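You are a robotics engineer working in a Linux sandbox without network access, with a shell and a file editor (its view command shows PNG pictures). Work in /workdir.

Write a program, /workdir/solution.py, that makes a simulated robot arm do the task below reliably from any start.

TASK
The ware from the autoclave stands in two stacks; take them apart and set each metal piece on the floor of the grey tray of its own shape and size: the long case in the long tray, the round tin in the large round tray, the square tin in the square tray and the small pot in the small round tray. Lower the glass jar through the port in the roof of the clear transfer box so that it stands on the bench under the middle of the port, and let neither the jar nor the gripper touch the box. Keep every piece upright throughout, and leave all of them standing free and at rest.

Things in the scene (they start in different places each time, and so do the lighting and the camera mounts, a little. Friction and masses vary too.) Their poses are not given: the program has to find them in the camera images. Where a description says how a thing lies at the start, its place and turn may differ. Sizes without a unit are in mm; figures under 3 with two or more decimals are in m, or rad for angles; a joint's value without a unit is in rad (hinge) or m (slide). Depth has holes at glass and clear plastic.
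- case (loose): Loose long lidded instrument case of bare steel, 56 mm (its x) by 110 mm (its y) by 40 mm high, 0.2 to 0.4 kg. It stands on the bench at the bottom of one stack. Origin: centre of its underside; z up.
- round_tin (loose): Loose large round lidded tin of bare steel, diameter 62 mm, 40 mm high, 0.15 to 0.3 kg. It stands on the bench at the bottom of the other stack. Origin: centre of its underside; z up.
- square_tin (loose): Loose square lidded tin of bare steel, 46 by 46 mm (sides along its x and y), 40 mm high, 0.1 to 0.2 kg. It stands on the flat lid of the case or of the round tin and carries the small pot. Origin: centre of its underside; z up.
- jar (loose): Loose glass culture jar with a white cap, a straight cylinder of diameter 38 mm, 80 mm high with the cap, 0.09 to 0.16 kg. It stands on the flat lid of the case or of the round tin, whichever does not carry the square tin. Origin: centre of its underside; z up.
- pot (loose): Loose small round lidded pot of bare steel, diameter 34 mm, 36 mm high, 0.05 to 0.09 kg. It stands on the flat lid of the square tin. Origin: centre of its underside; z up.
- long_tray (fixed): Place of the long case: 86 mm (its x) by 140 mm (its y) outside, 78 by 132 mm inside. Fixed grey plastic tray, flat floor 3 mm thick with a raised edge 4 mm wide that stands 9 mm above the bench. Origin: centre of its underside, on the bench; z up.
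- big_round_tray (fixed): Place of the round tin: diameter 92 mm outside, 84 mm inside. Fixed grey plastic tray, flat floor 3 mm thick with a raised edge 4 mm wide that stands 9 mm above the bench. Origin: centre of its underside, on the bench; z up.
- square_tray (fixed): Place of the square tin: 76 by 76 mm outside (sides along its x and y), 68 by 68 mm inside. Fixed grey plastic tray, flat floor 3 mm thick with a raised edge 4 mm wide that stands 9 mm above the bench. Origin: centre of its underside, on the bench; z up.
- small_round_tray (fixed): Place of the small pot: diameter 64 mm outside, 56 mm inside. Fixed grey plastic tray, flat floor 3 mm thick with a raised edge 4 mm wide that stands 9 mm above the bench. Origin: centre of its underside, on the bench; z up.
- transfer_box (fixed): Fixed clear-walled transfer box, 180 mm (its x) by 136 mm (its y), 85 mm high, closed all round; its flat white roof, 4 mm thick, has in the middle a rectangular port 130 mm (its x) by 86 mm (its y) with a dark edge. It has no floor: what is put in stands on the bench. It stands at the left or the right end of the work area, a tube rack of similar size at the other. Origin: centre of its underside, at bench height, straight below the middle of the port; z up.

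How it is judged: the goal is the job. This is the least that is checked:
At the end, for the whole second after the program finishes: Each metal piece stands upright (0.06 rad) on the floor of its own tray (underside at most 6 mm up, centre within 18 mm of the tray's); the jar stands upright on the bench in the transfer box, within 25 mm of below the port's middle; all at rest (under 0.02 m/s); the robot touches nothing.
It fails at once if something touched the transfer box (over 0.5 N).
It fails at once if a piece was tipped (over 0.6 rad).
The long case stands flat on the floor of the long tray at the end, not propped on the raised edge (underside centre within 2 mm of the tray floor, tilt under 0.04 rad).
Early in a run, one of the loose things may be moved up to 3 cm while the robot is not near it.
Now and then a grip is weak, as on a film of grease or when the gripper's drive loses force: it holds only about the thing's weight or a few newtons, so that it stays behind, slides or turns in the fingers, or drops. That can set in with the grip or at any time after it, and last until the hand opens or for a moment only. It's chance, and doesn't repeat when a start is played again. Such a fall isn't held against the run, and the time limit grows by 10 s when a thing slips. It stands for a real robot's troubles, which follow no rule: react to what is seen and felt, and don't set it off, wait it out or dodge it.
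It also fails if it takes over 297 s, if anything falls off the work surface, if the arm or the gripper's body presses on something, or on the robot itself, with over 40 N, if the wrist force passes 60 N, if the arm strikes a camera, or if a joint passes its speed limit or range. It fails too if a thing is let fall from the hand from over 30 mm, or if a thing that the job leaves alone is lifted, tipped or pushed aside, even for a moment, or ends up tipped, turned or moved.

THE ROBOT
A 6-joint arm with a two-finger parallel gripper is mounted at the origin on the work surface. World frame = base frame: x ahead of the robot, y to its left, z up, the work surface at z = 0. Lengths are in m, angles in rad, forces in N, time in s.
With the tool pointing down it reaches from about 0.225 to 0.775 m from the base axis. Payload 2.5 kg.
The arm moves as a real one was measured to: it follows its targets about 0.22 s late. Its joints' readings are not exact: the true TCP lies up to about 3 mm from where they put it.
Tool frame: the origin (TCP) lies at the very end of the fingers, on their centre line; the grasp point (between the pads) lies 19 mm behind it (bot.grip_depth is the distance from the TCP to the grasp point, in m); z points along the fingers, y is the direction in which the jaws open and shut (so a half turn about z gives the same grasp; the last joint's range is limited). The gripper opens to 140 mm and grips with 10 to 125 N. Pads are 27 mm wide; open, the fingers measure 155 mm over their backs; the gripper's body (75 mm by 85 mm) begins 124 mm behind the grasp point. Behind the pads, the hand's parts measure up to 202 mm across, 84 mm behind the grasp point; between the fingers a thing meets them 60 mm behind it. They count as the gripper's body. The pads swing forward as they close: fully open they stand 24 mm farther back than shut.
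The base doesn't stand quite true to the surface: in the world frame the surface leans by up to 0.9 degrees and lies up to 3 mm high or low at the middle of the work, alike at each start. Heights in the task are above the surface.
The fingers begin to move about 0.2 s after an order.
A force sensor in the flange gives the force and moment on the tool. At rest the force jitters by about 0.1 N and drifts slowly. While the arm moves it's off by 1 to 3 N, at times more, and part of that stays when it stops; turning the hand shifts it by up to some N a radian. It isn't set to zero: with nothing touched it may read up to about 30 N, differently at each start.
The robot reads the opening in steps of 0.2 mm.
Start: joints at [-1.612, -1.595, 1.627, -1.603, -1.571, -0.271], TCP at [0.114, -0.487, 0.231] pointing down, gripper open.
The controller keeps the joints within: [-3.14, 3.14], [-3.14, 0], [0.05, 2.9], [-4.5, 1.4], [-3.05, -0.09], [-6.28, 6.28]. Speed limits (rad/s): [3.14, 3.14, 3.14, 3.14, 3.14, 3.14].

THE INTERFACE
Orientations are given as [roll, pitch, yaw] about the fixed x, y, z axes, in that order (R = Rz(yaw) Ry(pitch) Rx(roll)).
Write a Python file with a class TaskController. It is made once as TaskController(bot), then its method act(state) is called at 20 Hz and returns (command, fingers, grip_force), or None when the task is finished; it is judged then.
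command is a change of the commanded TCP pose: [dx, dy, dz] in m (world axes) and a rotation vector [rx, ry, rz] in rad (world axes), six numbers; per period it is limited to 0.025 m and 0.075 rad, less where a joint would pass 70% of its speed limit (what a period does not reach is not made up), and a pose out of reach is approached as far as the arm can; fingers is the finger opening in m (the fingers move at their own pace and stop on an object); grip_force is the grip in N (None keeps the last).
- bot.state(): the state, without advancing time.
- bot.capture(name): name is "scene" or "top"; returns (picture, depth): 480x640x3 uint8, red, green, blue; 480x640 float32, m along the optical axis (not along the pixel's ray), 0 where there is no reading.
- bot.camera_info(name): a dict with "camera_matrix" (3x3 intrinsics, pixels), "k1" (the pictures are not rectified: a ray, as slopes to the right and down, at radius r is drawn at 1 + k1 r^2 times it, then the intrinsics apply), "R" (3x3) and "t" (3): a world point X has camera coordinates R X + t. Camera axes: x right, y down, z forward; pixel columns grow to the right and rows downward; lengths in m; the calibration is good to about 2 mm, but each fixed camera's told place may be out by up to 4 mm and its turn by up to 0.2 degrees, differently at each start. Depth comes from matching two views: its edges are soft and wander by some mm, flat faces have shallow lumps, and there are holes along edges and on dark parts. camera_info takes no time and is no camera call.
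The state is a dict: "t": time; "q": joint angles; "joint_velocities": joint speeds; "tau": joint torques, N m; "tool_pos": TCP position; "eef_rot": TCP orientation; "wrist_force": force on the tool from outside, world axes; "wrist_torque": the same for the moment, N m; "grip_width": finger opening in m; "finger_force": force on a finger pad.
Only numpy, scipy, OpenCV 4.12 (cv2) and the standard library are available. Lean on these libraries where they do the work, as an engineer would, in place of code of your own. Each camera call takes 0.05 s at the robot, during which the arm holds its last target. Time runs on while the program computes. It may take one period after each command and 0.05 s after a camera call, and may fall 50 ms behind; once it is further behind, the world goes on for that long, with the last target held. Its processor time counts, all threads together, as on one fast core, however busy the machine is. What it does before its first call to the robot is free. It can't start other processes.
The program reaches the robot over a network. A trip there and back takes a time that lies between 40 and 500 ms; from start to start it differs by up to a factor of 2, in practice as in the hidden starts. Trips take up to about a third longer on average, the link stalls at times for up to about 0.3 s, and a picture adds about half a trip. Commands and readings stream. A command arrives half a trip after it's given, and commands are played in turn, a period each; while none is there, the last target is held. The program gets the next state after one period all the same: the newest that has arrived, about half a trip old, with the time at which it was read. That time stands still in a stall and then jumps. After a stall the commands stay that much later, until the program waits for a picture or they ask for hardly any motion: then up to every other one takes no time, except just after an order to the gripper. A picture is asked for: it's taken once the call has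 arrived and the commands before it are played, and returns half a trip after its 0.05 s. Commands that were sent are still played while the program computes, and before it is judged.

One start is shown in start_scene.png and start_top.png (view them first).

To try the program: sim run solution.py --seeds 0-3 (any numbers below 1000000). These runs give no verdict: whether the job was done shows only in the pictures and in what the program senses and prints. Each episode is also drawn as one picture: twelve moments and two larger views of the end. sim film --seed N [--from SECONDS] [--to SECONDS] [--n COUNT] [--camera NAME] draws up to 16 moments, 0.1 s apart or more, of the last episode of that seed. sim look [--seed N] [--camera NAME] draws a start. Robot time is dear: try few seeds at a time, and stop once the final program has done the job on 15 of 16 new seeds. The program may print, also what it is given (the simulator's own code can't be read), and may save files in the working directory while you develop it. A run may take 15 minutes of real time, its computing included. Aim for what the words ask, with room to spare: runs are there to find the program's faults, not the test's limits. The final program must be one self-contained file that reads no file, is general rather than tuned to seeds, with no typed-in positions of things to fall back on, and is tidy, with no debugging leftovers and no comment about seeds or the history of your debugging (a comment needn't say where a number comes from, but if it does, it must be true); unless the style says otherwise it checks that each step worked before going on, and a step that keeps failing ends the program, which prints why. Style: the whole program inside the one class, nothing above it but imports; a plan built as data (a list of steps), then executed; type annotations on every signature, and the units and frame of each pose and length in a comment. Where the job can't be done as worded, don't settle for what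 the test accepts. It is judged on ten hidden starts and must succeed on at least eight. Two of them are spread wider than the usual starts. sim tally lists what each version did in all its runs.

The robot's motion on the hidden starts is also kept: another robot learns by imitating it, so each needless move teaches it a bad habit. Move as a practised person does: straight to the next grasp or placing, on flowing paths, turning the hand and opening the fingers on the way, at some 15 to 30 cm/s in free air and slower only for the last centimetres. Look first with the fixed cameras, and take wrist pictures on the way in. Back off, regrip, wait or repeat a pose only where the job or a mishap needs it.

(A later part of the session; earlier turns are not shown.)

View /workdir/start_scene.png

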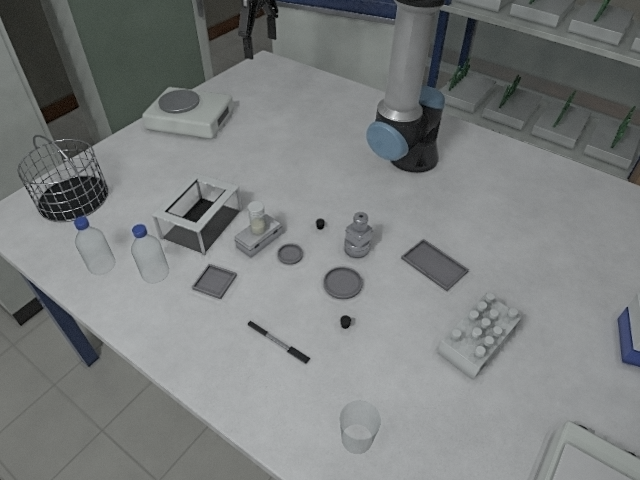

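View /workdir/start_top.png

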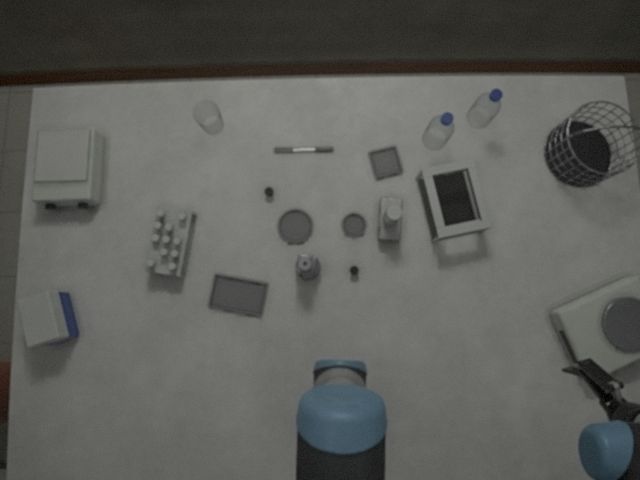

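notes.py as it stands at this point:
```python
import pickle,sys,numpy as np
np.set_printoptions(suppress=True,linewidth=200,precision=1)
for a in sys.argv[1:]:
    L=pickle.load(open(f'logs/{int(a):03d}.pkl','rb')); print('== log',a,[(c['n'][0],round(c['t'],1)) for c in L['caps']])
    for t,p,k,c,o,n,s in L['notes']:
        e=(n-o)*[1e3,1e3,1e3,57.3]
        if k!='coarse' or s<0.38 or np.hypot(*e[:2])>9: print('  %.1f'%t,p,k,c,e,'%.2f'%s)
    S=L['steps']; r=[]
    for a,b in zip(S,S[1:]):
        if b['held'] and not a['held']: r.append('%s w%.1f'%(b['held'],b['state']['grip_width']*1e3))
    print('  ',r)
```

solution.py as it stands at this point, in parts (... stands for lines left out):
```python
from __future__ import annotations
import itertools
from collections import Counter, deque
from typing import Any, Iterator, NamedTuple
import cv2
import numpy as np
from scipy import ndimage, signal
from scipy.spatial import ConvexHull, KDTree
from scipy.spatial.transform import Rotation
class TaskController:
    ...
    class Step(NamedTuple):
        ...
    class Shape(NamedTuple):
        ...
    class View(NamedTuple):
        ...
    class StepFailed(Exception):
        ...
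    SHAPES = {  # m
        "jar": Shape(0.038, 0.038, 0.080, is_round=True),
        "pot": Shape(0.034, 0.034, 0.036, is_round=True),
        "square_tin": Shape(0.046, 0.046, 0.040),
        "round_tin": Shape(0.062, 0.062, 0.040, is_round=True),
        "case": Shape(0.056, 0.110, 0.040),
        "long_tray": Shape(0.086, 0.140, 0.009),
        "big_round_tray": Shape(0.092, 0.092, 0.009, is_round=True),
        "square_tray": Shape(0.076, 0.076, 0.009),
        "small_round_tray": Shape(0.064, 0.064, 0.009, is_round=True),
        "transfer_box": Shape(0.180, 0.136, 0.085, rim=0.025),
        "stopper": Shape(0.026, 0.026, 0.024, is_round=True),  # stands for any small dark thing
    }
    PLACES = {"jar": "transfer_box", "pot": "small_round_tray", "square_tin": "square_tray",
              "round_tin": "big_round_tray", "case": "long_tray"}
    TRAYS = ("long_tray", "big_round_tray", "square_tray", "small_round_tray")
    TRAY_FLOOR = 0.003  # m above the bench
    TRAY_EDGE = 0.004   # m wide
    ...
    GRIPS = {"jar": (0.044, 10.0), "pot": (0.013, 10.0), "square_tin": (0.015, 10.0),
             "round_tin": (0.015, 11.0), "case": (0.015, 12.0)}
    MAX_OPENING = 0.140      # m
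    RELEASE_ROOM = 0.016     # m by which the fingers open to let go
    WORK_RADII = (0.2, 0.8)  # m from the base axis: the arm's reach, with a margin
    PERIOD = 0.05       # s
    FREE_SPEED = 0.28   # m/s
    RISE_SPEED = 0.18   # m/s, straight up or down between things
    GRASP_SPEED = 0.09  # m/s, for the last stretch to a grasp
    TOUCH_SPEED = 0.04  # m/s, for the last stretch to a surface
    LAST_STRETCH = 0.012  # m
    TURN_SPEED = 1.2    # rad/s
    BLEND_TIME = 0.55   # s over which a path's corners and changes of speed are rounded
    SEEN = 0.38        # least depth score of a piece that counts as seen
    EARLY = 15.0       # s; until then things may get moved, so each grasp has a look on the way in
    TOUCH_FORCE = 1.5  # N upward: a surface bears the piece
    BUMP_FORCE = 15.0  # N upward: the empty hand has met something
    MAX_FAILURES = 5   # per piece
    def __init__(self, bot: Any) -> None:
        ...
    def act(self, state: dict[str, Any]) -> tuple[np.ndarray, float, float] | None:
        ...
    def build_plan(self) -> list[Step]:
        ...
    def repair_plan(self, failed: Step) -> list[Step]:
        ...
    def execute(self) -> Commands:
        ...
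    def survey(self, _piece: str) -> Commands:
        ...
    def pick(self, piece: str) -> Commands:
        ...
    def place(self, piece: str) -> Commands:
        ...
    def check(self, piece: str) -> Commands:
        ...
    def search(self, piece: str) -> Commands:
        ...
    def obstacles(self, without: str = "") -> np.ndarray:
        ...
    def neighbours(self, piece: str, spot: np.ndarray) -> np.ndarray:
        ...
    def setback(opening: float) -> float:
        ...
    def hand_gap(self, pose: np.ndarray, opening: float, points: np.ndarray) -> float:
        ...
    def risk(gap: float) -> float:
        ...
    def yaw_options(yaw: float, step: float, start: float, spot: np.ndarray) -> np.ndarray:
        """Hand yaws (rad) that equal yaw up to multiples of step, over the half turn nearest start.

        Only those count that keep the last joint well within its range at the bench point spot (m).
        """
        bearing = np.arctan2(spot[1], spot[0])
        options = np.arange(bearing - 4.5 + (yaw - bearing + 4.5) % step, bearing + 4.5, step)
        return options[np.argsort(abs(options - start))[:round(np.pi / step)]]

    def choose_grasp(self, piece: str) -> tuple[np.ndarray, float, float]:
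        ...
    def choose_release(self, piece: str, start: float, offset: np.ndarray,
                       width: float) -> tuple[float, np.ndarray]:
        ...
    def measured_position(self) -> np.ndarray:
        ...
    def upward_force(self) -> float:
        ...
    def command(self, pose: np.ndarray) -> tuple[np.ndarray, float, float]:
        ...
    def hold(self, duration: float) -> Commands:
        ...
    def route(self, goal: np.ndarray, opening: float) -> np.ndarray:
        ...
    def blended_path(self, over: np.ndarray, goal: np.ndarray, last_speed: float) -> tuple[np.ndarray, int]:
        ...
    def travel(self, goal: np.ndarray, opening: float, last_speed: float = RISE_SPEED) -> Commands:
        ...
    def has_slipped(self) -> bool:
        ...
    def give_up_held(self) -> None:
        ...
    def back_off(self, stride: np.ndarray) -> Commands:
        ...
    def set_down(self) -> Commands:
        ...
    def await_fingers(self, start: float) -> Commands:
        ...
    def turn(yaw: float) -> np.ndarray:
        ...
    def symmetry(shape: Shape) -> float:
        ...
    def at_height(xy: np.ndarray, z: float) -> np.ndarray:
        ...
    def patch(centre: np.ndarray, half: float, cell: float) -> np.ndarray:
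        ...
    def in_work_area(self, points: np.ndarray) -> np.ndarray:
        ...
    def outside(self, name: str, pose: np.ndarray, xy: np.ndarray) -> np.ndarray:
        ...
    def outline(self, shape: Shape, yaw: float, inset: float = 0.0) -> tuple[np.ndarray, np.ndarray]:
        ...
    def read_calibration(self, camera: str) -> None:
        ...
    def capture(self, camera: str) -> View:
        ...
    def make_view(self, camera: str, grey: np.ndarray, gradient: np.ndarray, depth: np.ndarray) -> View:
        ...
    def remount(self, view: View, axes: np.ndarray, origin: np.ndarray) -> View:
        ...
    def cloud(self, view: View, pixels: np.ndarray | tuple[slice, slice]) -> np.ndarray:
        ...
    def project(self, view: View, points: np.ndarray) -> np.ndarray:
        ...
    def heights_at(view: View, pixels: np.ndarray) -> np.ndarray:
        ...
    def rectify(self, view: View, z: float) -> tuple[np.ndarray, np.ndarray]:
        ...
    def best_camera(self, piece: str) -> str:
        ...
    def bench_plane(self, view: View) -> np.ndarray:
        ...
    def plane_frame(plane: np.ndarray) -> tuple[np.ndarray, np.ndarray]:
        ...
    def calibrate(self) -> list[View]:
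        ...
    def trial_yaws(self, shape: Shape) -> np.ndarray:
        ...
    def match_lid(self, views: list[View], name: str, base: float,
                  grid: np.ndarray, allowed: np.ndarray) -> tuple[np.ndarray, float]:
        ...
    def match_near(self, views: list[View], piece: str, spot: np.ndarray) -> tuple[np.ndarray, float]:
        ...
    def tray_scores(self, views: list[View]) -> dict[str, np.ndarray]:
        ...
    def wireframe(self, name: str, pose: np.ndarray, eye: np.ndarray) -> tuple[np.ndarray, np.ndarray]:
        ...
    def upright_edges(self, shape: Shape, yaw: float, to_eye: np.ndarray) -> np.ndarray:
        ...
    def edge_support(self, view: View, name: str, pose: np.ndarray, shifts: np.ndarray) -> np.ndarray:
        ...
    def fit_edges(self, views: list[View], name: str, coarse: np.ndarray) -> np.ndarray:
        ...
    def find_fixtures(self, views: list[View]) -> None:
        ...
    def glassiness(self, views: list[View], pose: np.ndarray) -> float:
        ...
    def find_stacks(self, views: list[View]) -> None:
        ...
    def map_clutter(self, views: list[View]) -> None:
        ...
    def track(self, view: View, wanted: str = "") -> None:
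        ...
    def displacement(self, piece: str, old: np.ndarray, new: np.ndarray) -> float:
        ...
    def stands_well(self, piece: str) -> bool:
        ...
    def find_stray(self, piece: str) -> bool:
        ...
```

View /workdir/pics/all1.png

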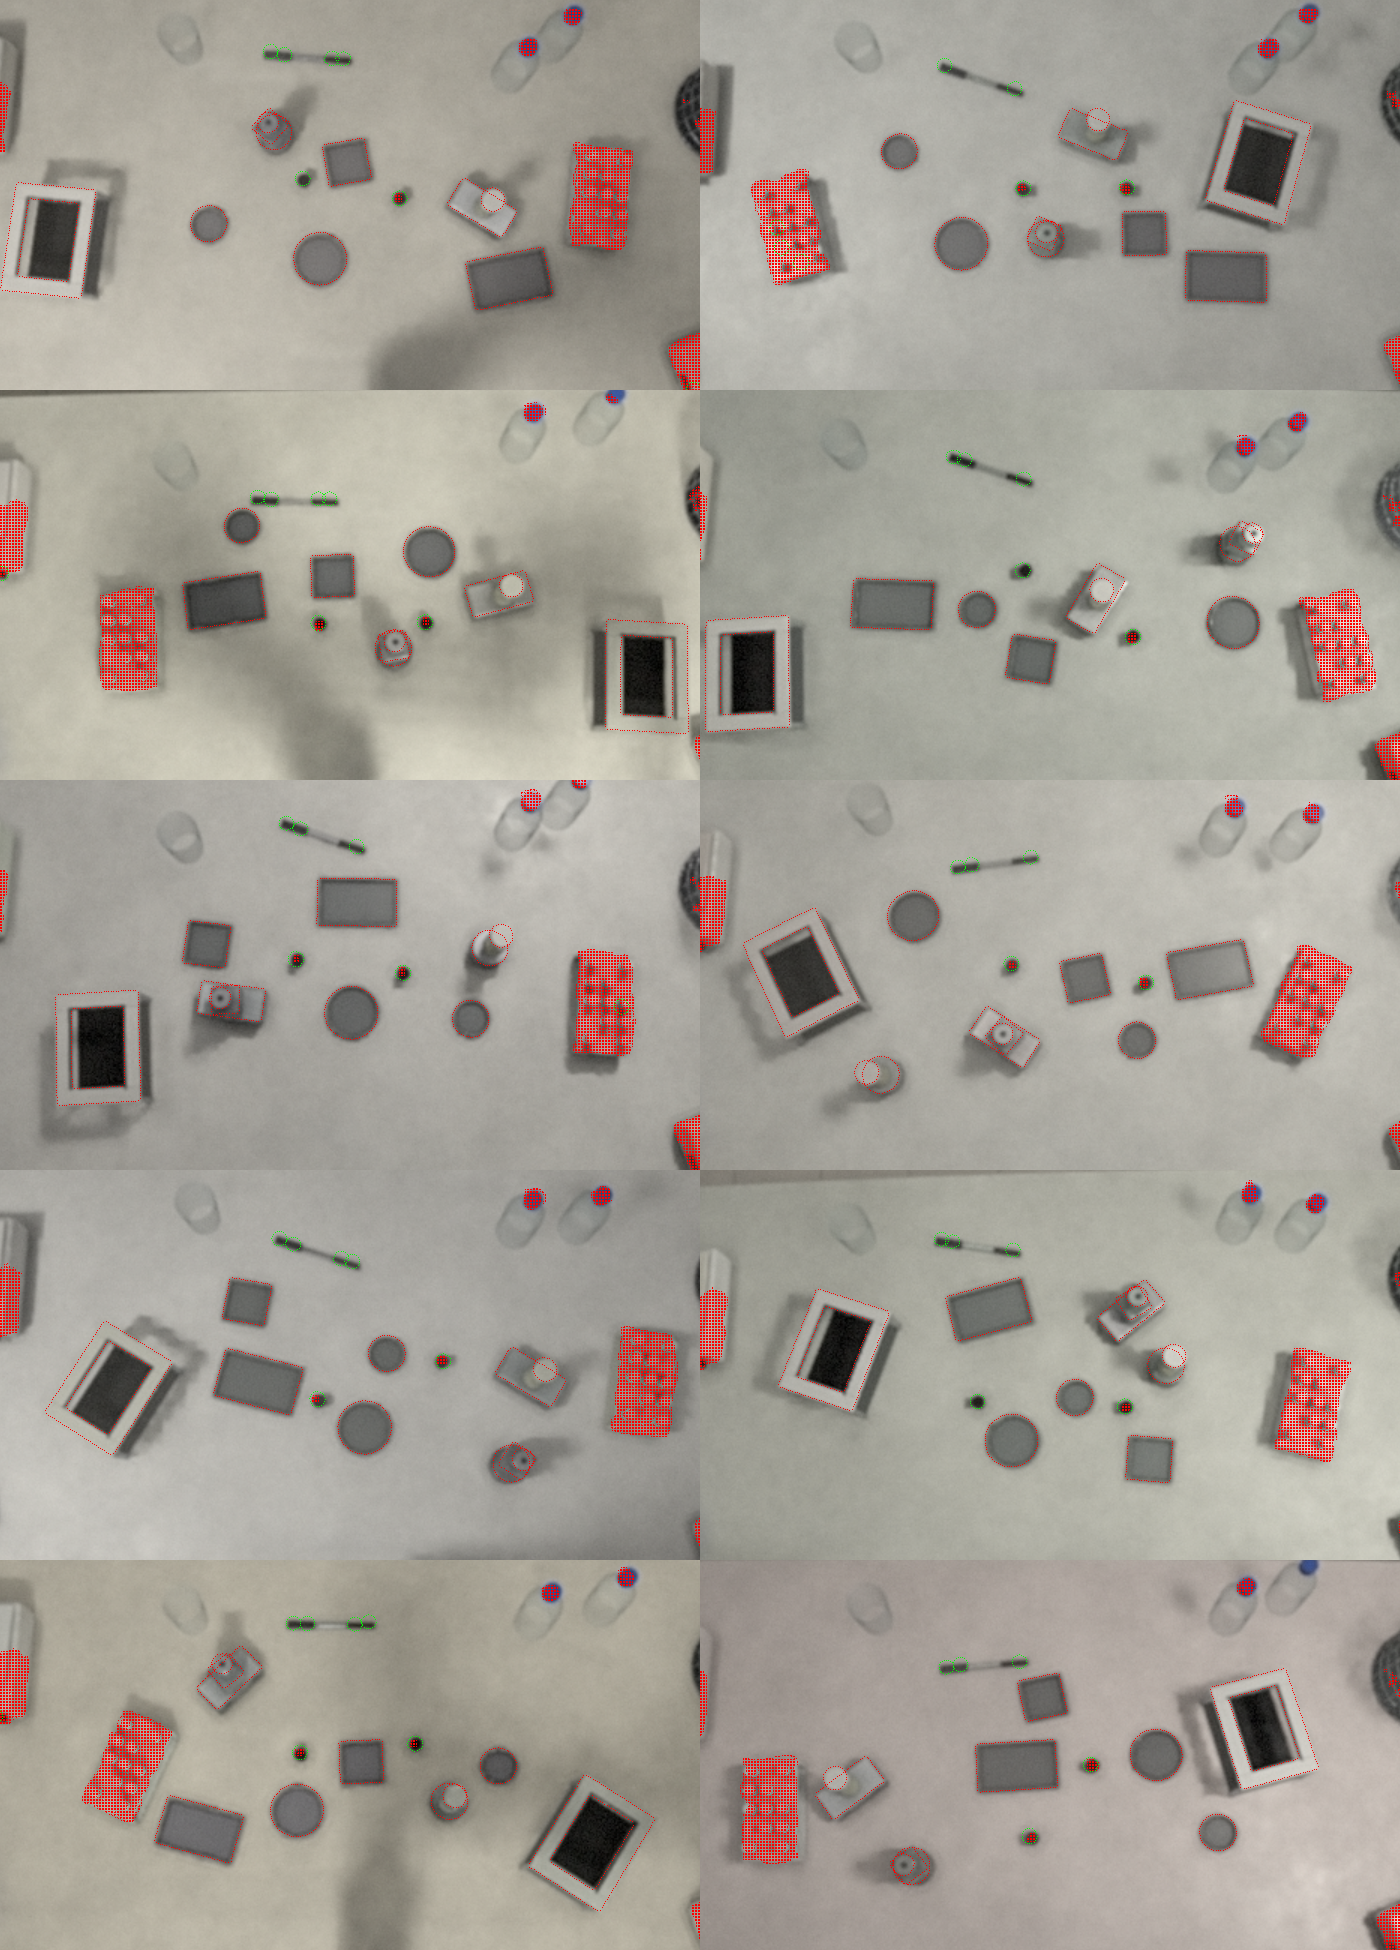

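```bash
cd /workdir; export OMP_NUM_THREADS=1 OPENBLAS_NUM_THREADS=1; python3 - <<'E'
s=open('solution.py').read()
def rep(a,b):
    global s
    assert s.count(a)==1,a
    s=s.replace(a,b)
rep('''over the half turn nearest start.''','''over the whole turn around start.''')
rep('''np.arange(bearing - 4.5 + (yaw - bearing + 4.5) % step, bearing + 4.5, step)
        return options[np.argsort(abs(options - start))[:round(np.pi / step)]]''','''np.arange(bearing - 5.0 + (yaw - bearing + 5.0) % step, bearing + 5.0, step)
        return options[np.argsort(abs(options - start))[:min(round(2 * np.pi / step), 13)]]''')
rep('''Hand yaws (rad) that equal yaw up to multiples of step, over the whole turn around start.''','''The hand yaws (rad) nearest to start that equal yaw up to multiples of step.''')
open('solution.py','w').write(s)
E
cat solution.py hook.py > dev.py; cat dev.py > slide.py; cat >> slide.py <<'E'
_B2 = TaskController
class TaskController(_B2):
    D = dict(jar=0.024, pot=0.014, square_tin=0.016, round_tin=0.016, case=0.016)
    GRIPS = {k: (v[0] + d, v[1]) for (k, v), d in zip(_B2.GRIPS.items(), D.values())}
    def pick(self, piece):
        yield from super().pick(piece)
        self.held_offset[2] += self.D[piece]
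E
sim run slide.py --seeds 7-8; cat > notes.py <<'E'
import pickle,sys,numpy as np
np.set_printoptions(suppress=True,linewidth=200,precision=1)
from solution import TaskController as T
for a in sys.argv[1:]:
    L=pickle.load(open(f'logs/{int(a):03d}.pkl','rb')); S=L['steps']; print('== log',a,' '.join(c['n'][0]+'%.0f'%c['t'] for c in L['caps']))
    out={}
    for t,p,k,c,o,n,s in L['notes']:
        e=(n-o)*[1e3,1e3,1e3,57.3]; e[3]=0 if T.SHAPES[p].is_round else (e[3]+45)%90-45
        out.setdefault(k,[]).append('%s@%.0f%s(%.0f,%.0f,%.0f°)%s'%(p[:3],t,''.join(c),e[0],e[1],e[3],'' if s else '!!'))
    for k in out: print('  ',k,' '.join(out[k]))
    r=[]
    for i in range(1,len(S)):
        if S[i]['held'] and not S[i-1]['held']: r.append('%s w%.1f'%(S[i]['held'][:3],S[i]['state']['grip_width']*1e3)); i0=i
        if S[i-1]['held'] and not S[i]['held']:
            F=np.array([s['state']['wrist_force'][2] for s in S[i0:i+12]]); r[-1]+=' F%.0f'%(F[-25:].max()-np.median(F))
    print('  ',r)
E
python3 notes.py 7 8
```

```text
seed 7: ran (44.33 s, 0.16 s of it while the program computed)
  peaks (forces smoothed over 0.04 s; joint_speed as a share of its limit): {'wrist_N': 54.78, 'joint_speed': 0.28}
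  printed:
    /workdir/logs/007.pkl
    15.1 s: 'place jar' failed: it slipped from the fingers.
    42.3 s: every piece has been seen standing at its place.
seed 8: ran (43.38 s, 0.28 s of it while the program computed)
  peaks (forces smoothed over 0.04 s; joint_speed as a share of its limit): {'wrist_N': 51.21, 'joint_speed': 0.45}
  printed:
    /workdir/logs/008.pkl
    41.1 s: every piece has been seen standing at its place.
seed 7 drawn, picture: /workdir/pics/film_29_7.png
seed 8 drawn, picture: /workdir/pics/film_29_8.png
2 run
== log 7 t0 s0 s4 s8 s11 t15 s15 s22 t28 s30 s34 t40 s42
   wanted pot@4tss(-0,0,0°) jar@9tss(0,0,0°) jar@11sss(0,-0,0°) squ@23tss(-2,-1,-0°) rou@29ts(0,0,0°)!! rou@30tss(-0,-0,0°) cas@35tss(0,-0,0°)
   placed pot@11s(1,1,0°) jar@29t(3,2,0°) squ@30s(-0,-3,0°) rou@41t(2,1,0°) cas@42s(3,4,0°)
   stray jar@15(4,10,0°)
   ['pot w32.9 F46', 'jar w37.0 F1', 'jar w36.8 F55', 'squ w45.3 F35', 'rou w60.9 F49', 'cas w55.2 F45']
== log 8 t0 s0 s4 s10 s14 t18 s21 s26 s32 t39 s41
   wanted jar@4tss(0,0,0°) pot@11tss(0,0,0°) pot@14sss(0,0,0°) squ@19ts(0,0,0°)!! squ@21tss(0,0,-0°) cas@27tss(0,-0,-0°) rou@33tss(-0,-1,0°)
   placed jar@14s(6,-0,0°) pot@21s(5,-2,0°) squ@33s(4,-4,2°) cas@40t(1,1,-0°) rou@41s(5,-3,0°)
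   ['jar w36.8 F49', 'pot w32.9 F34', 'squ w45.3 F36', 'cas w55.2 F38', 'rou w60.9 F42']
```

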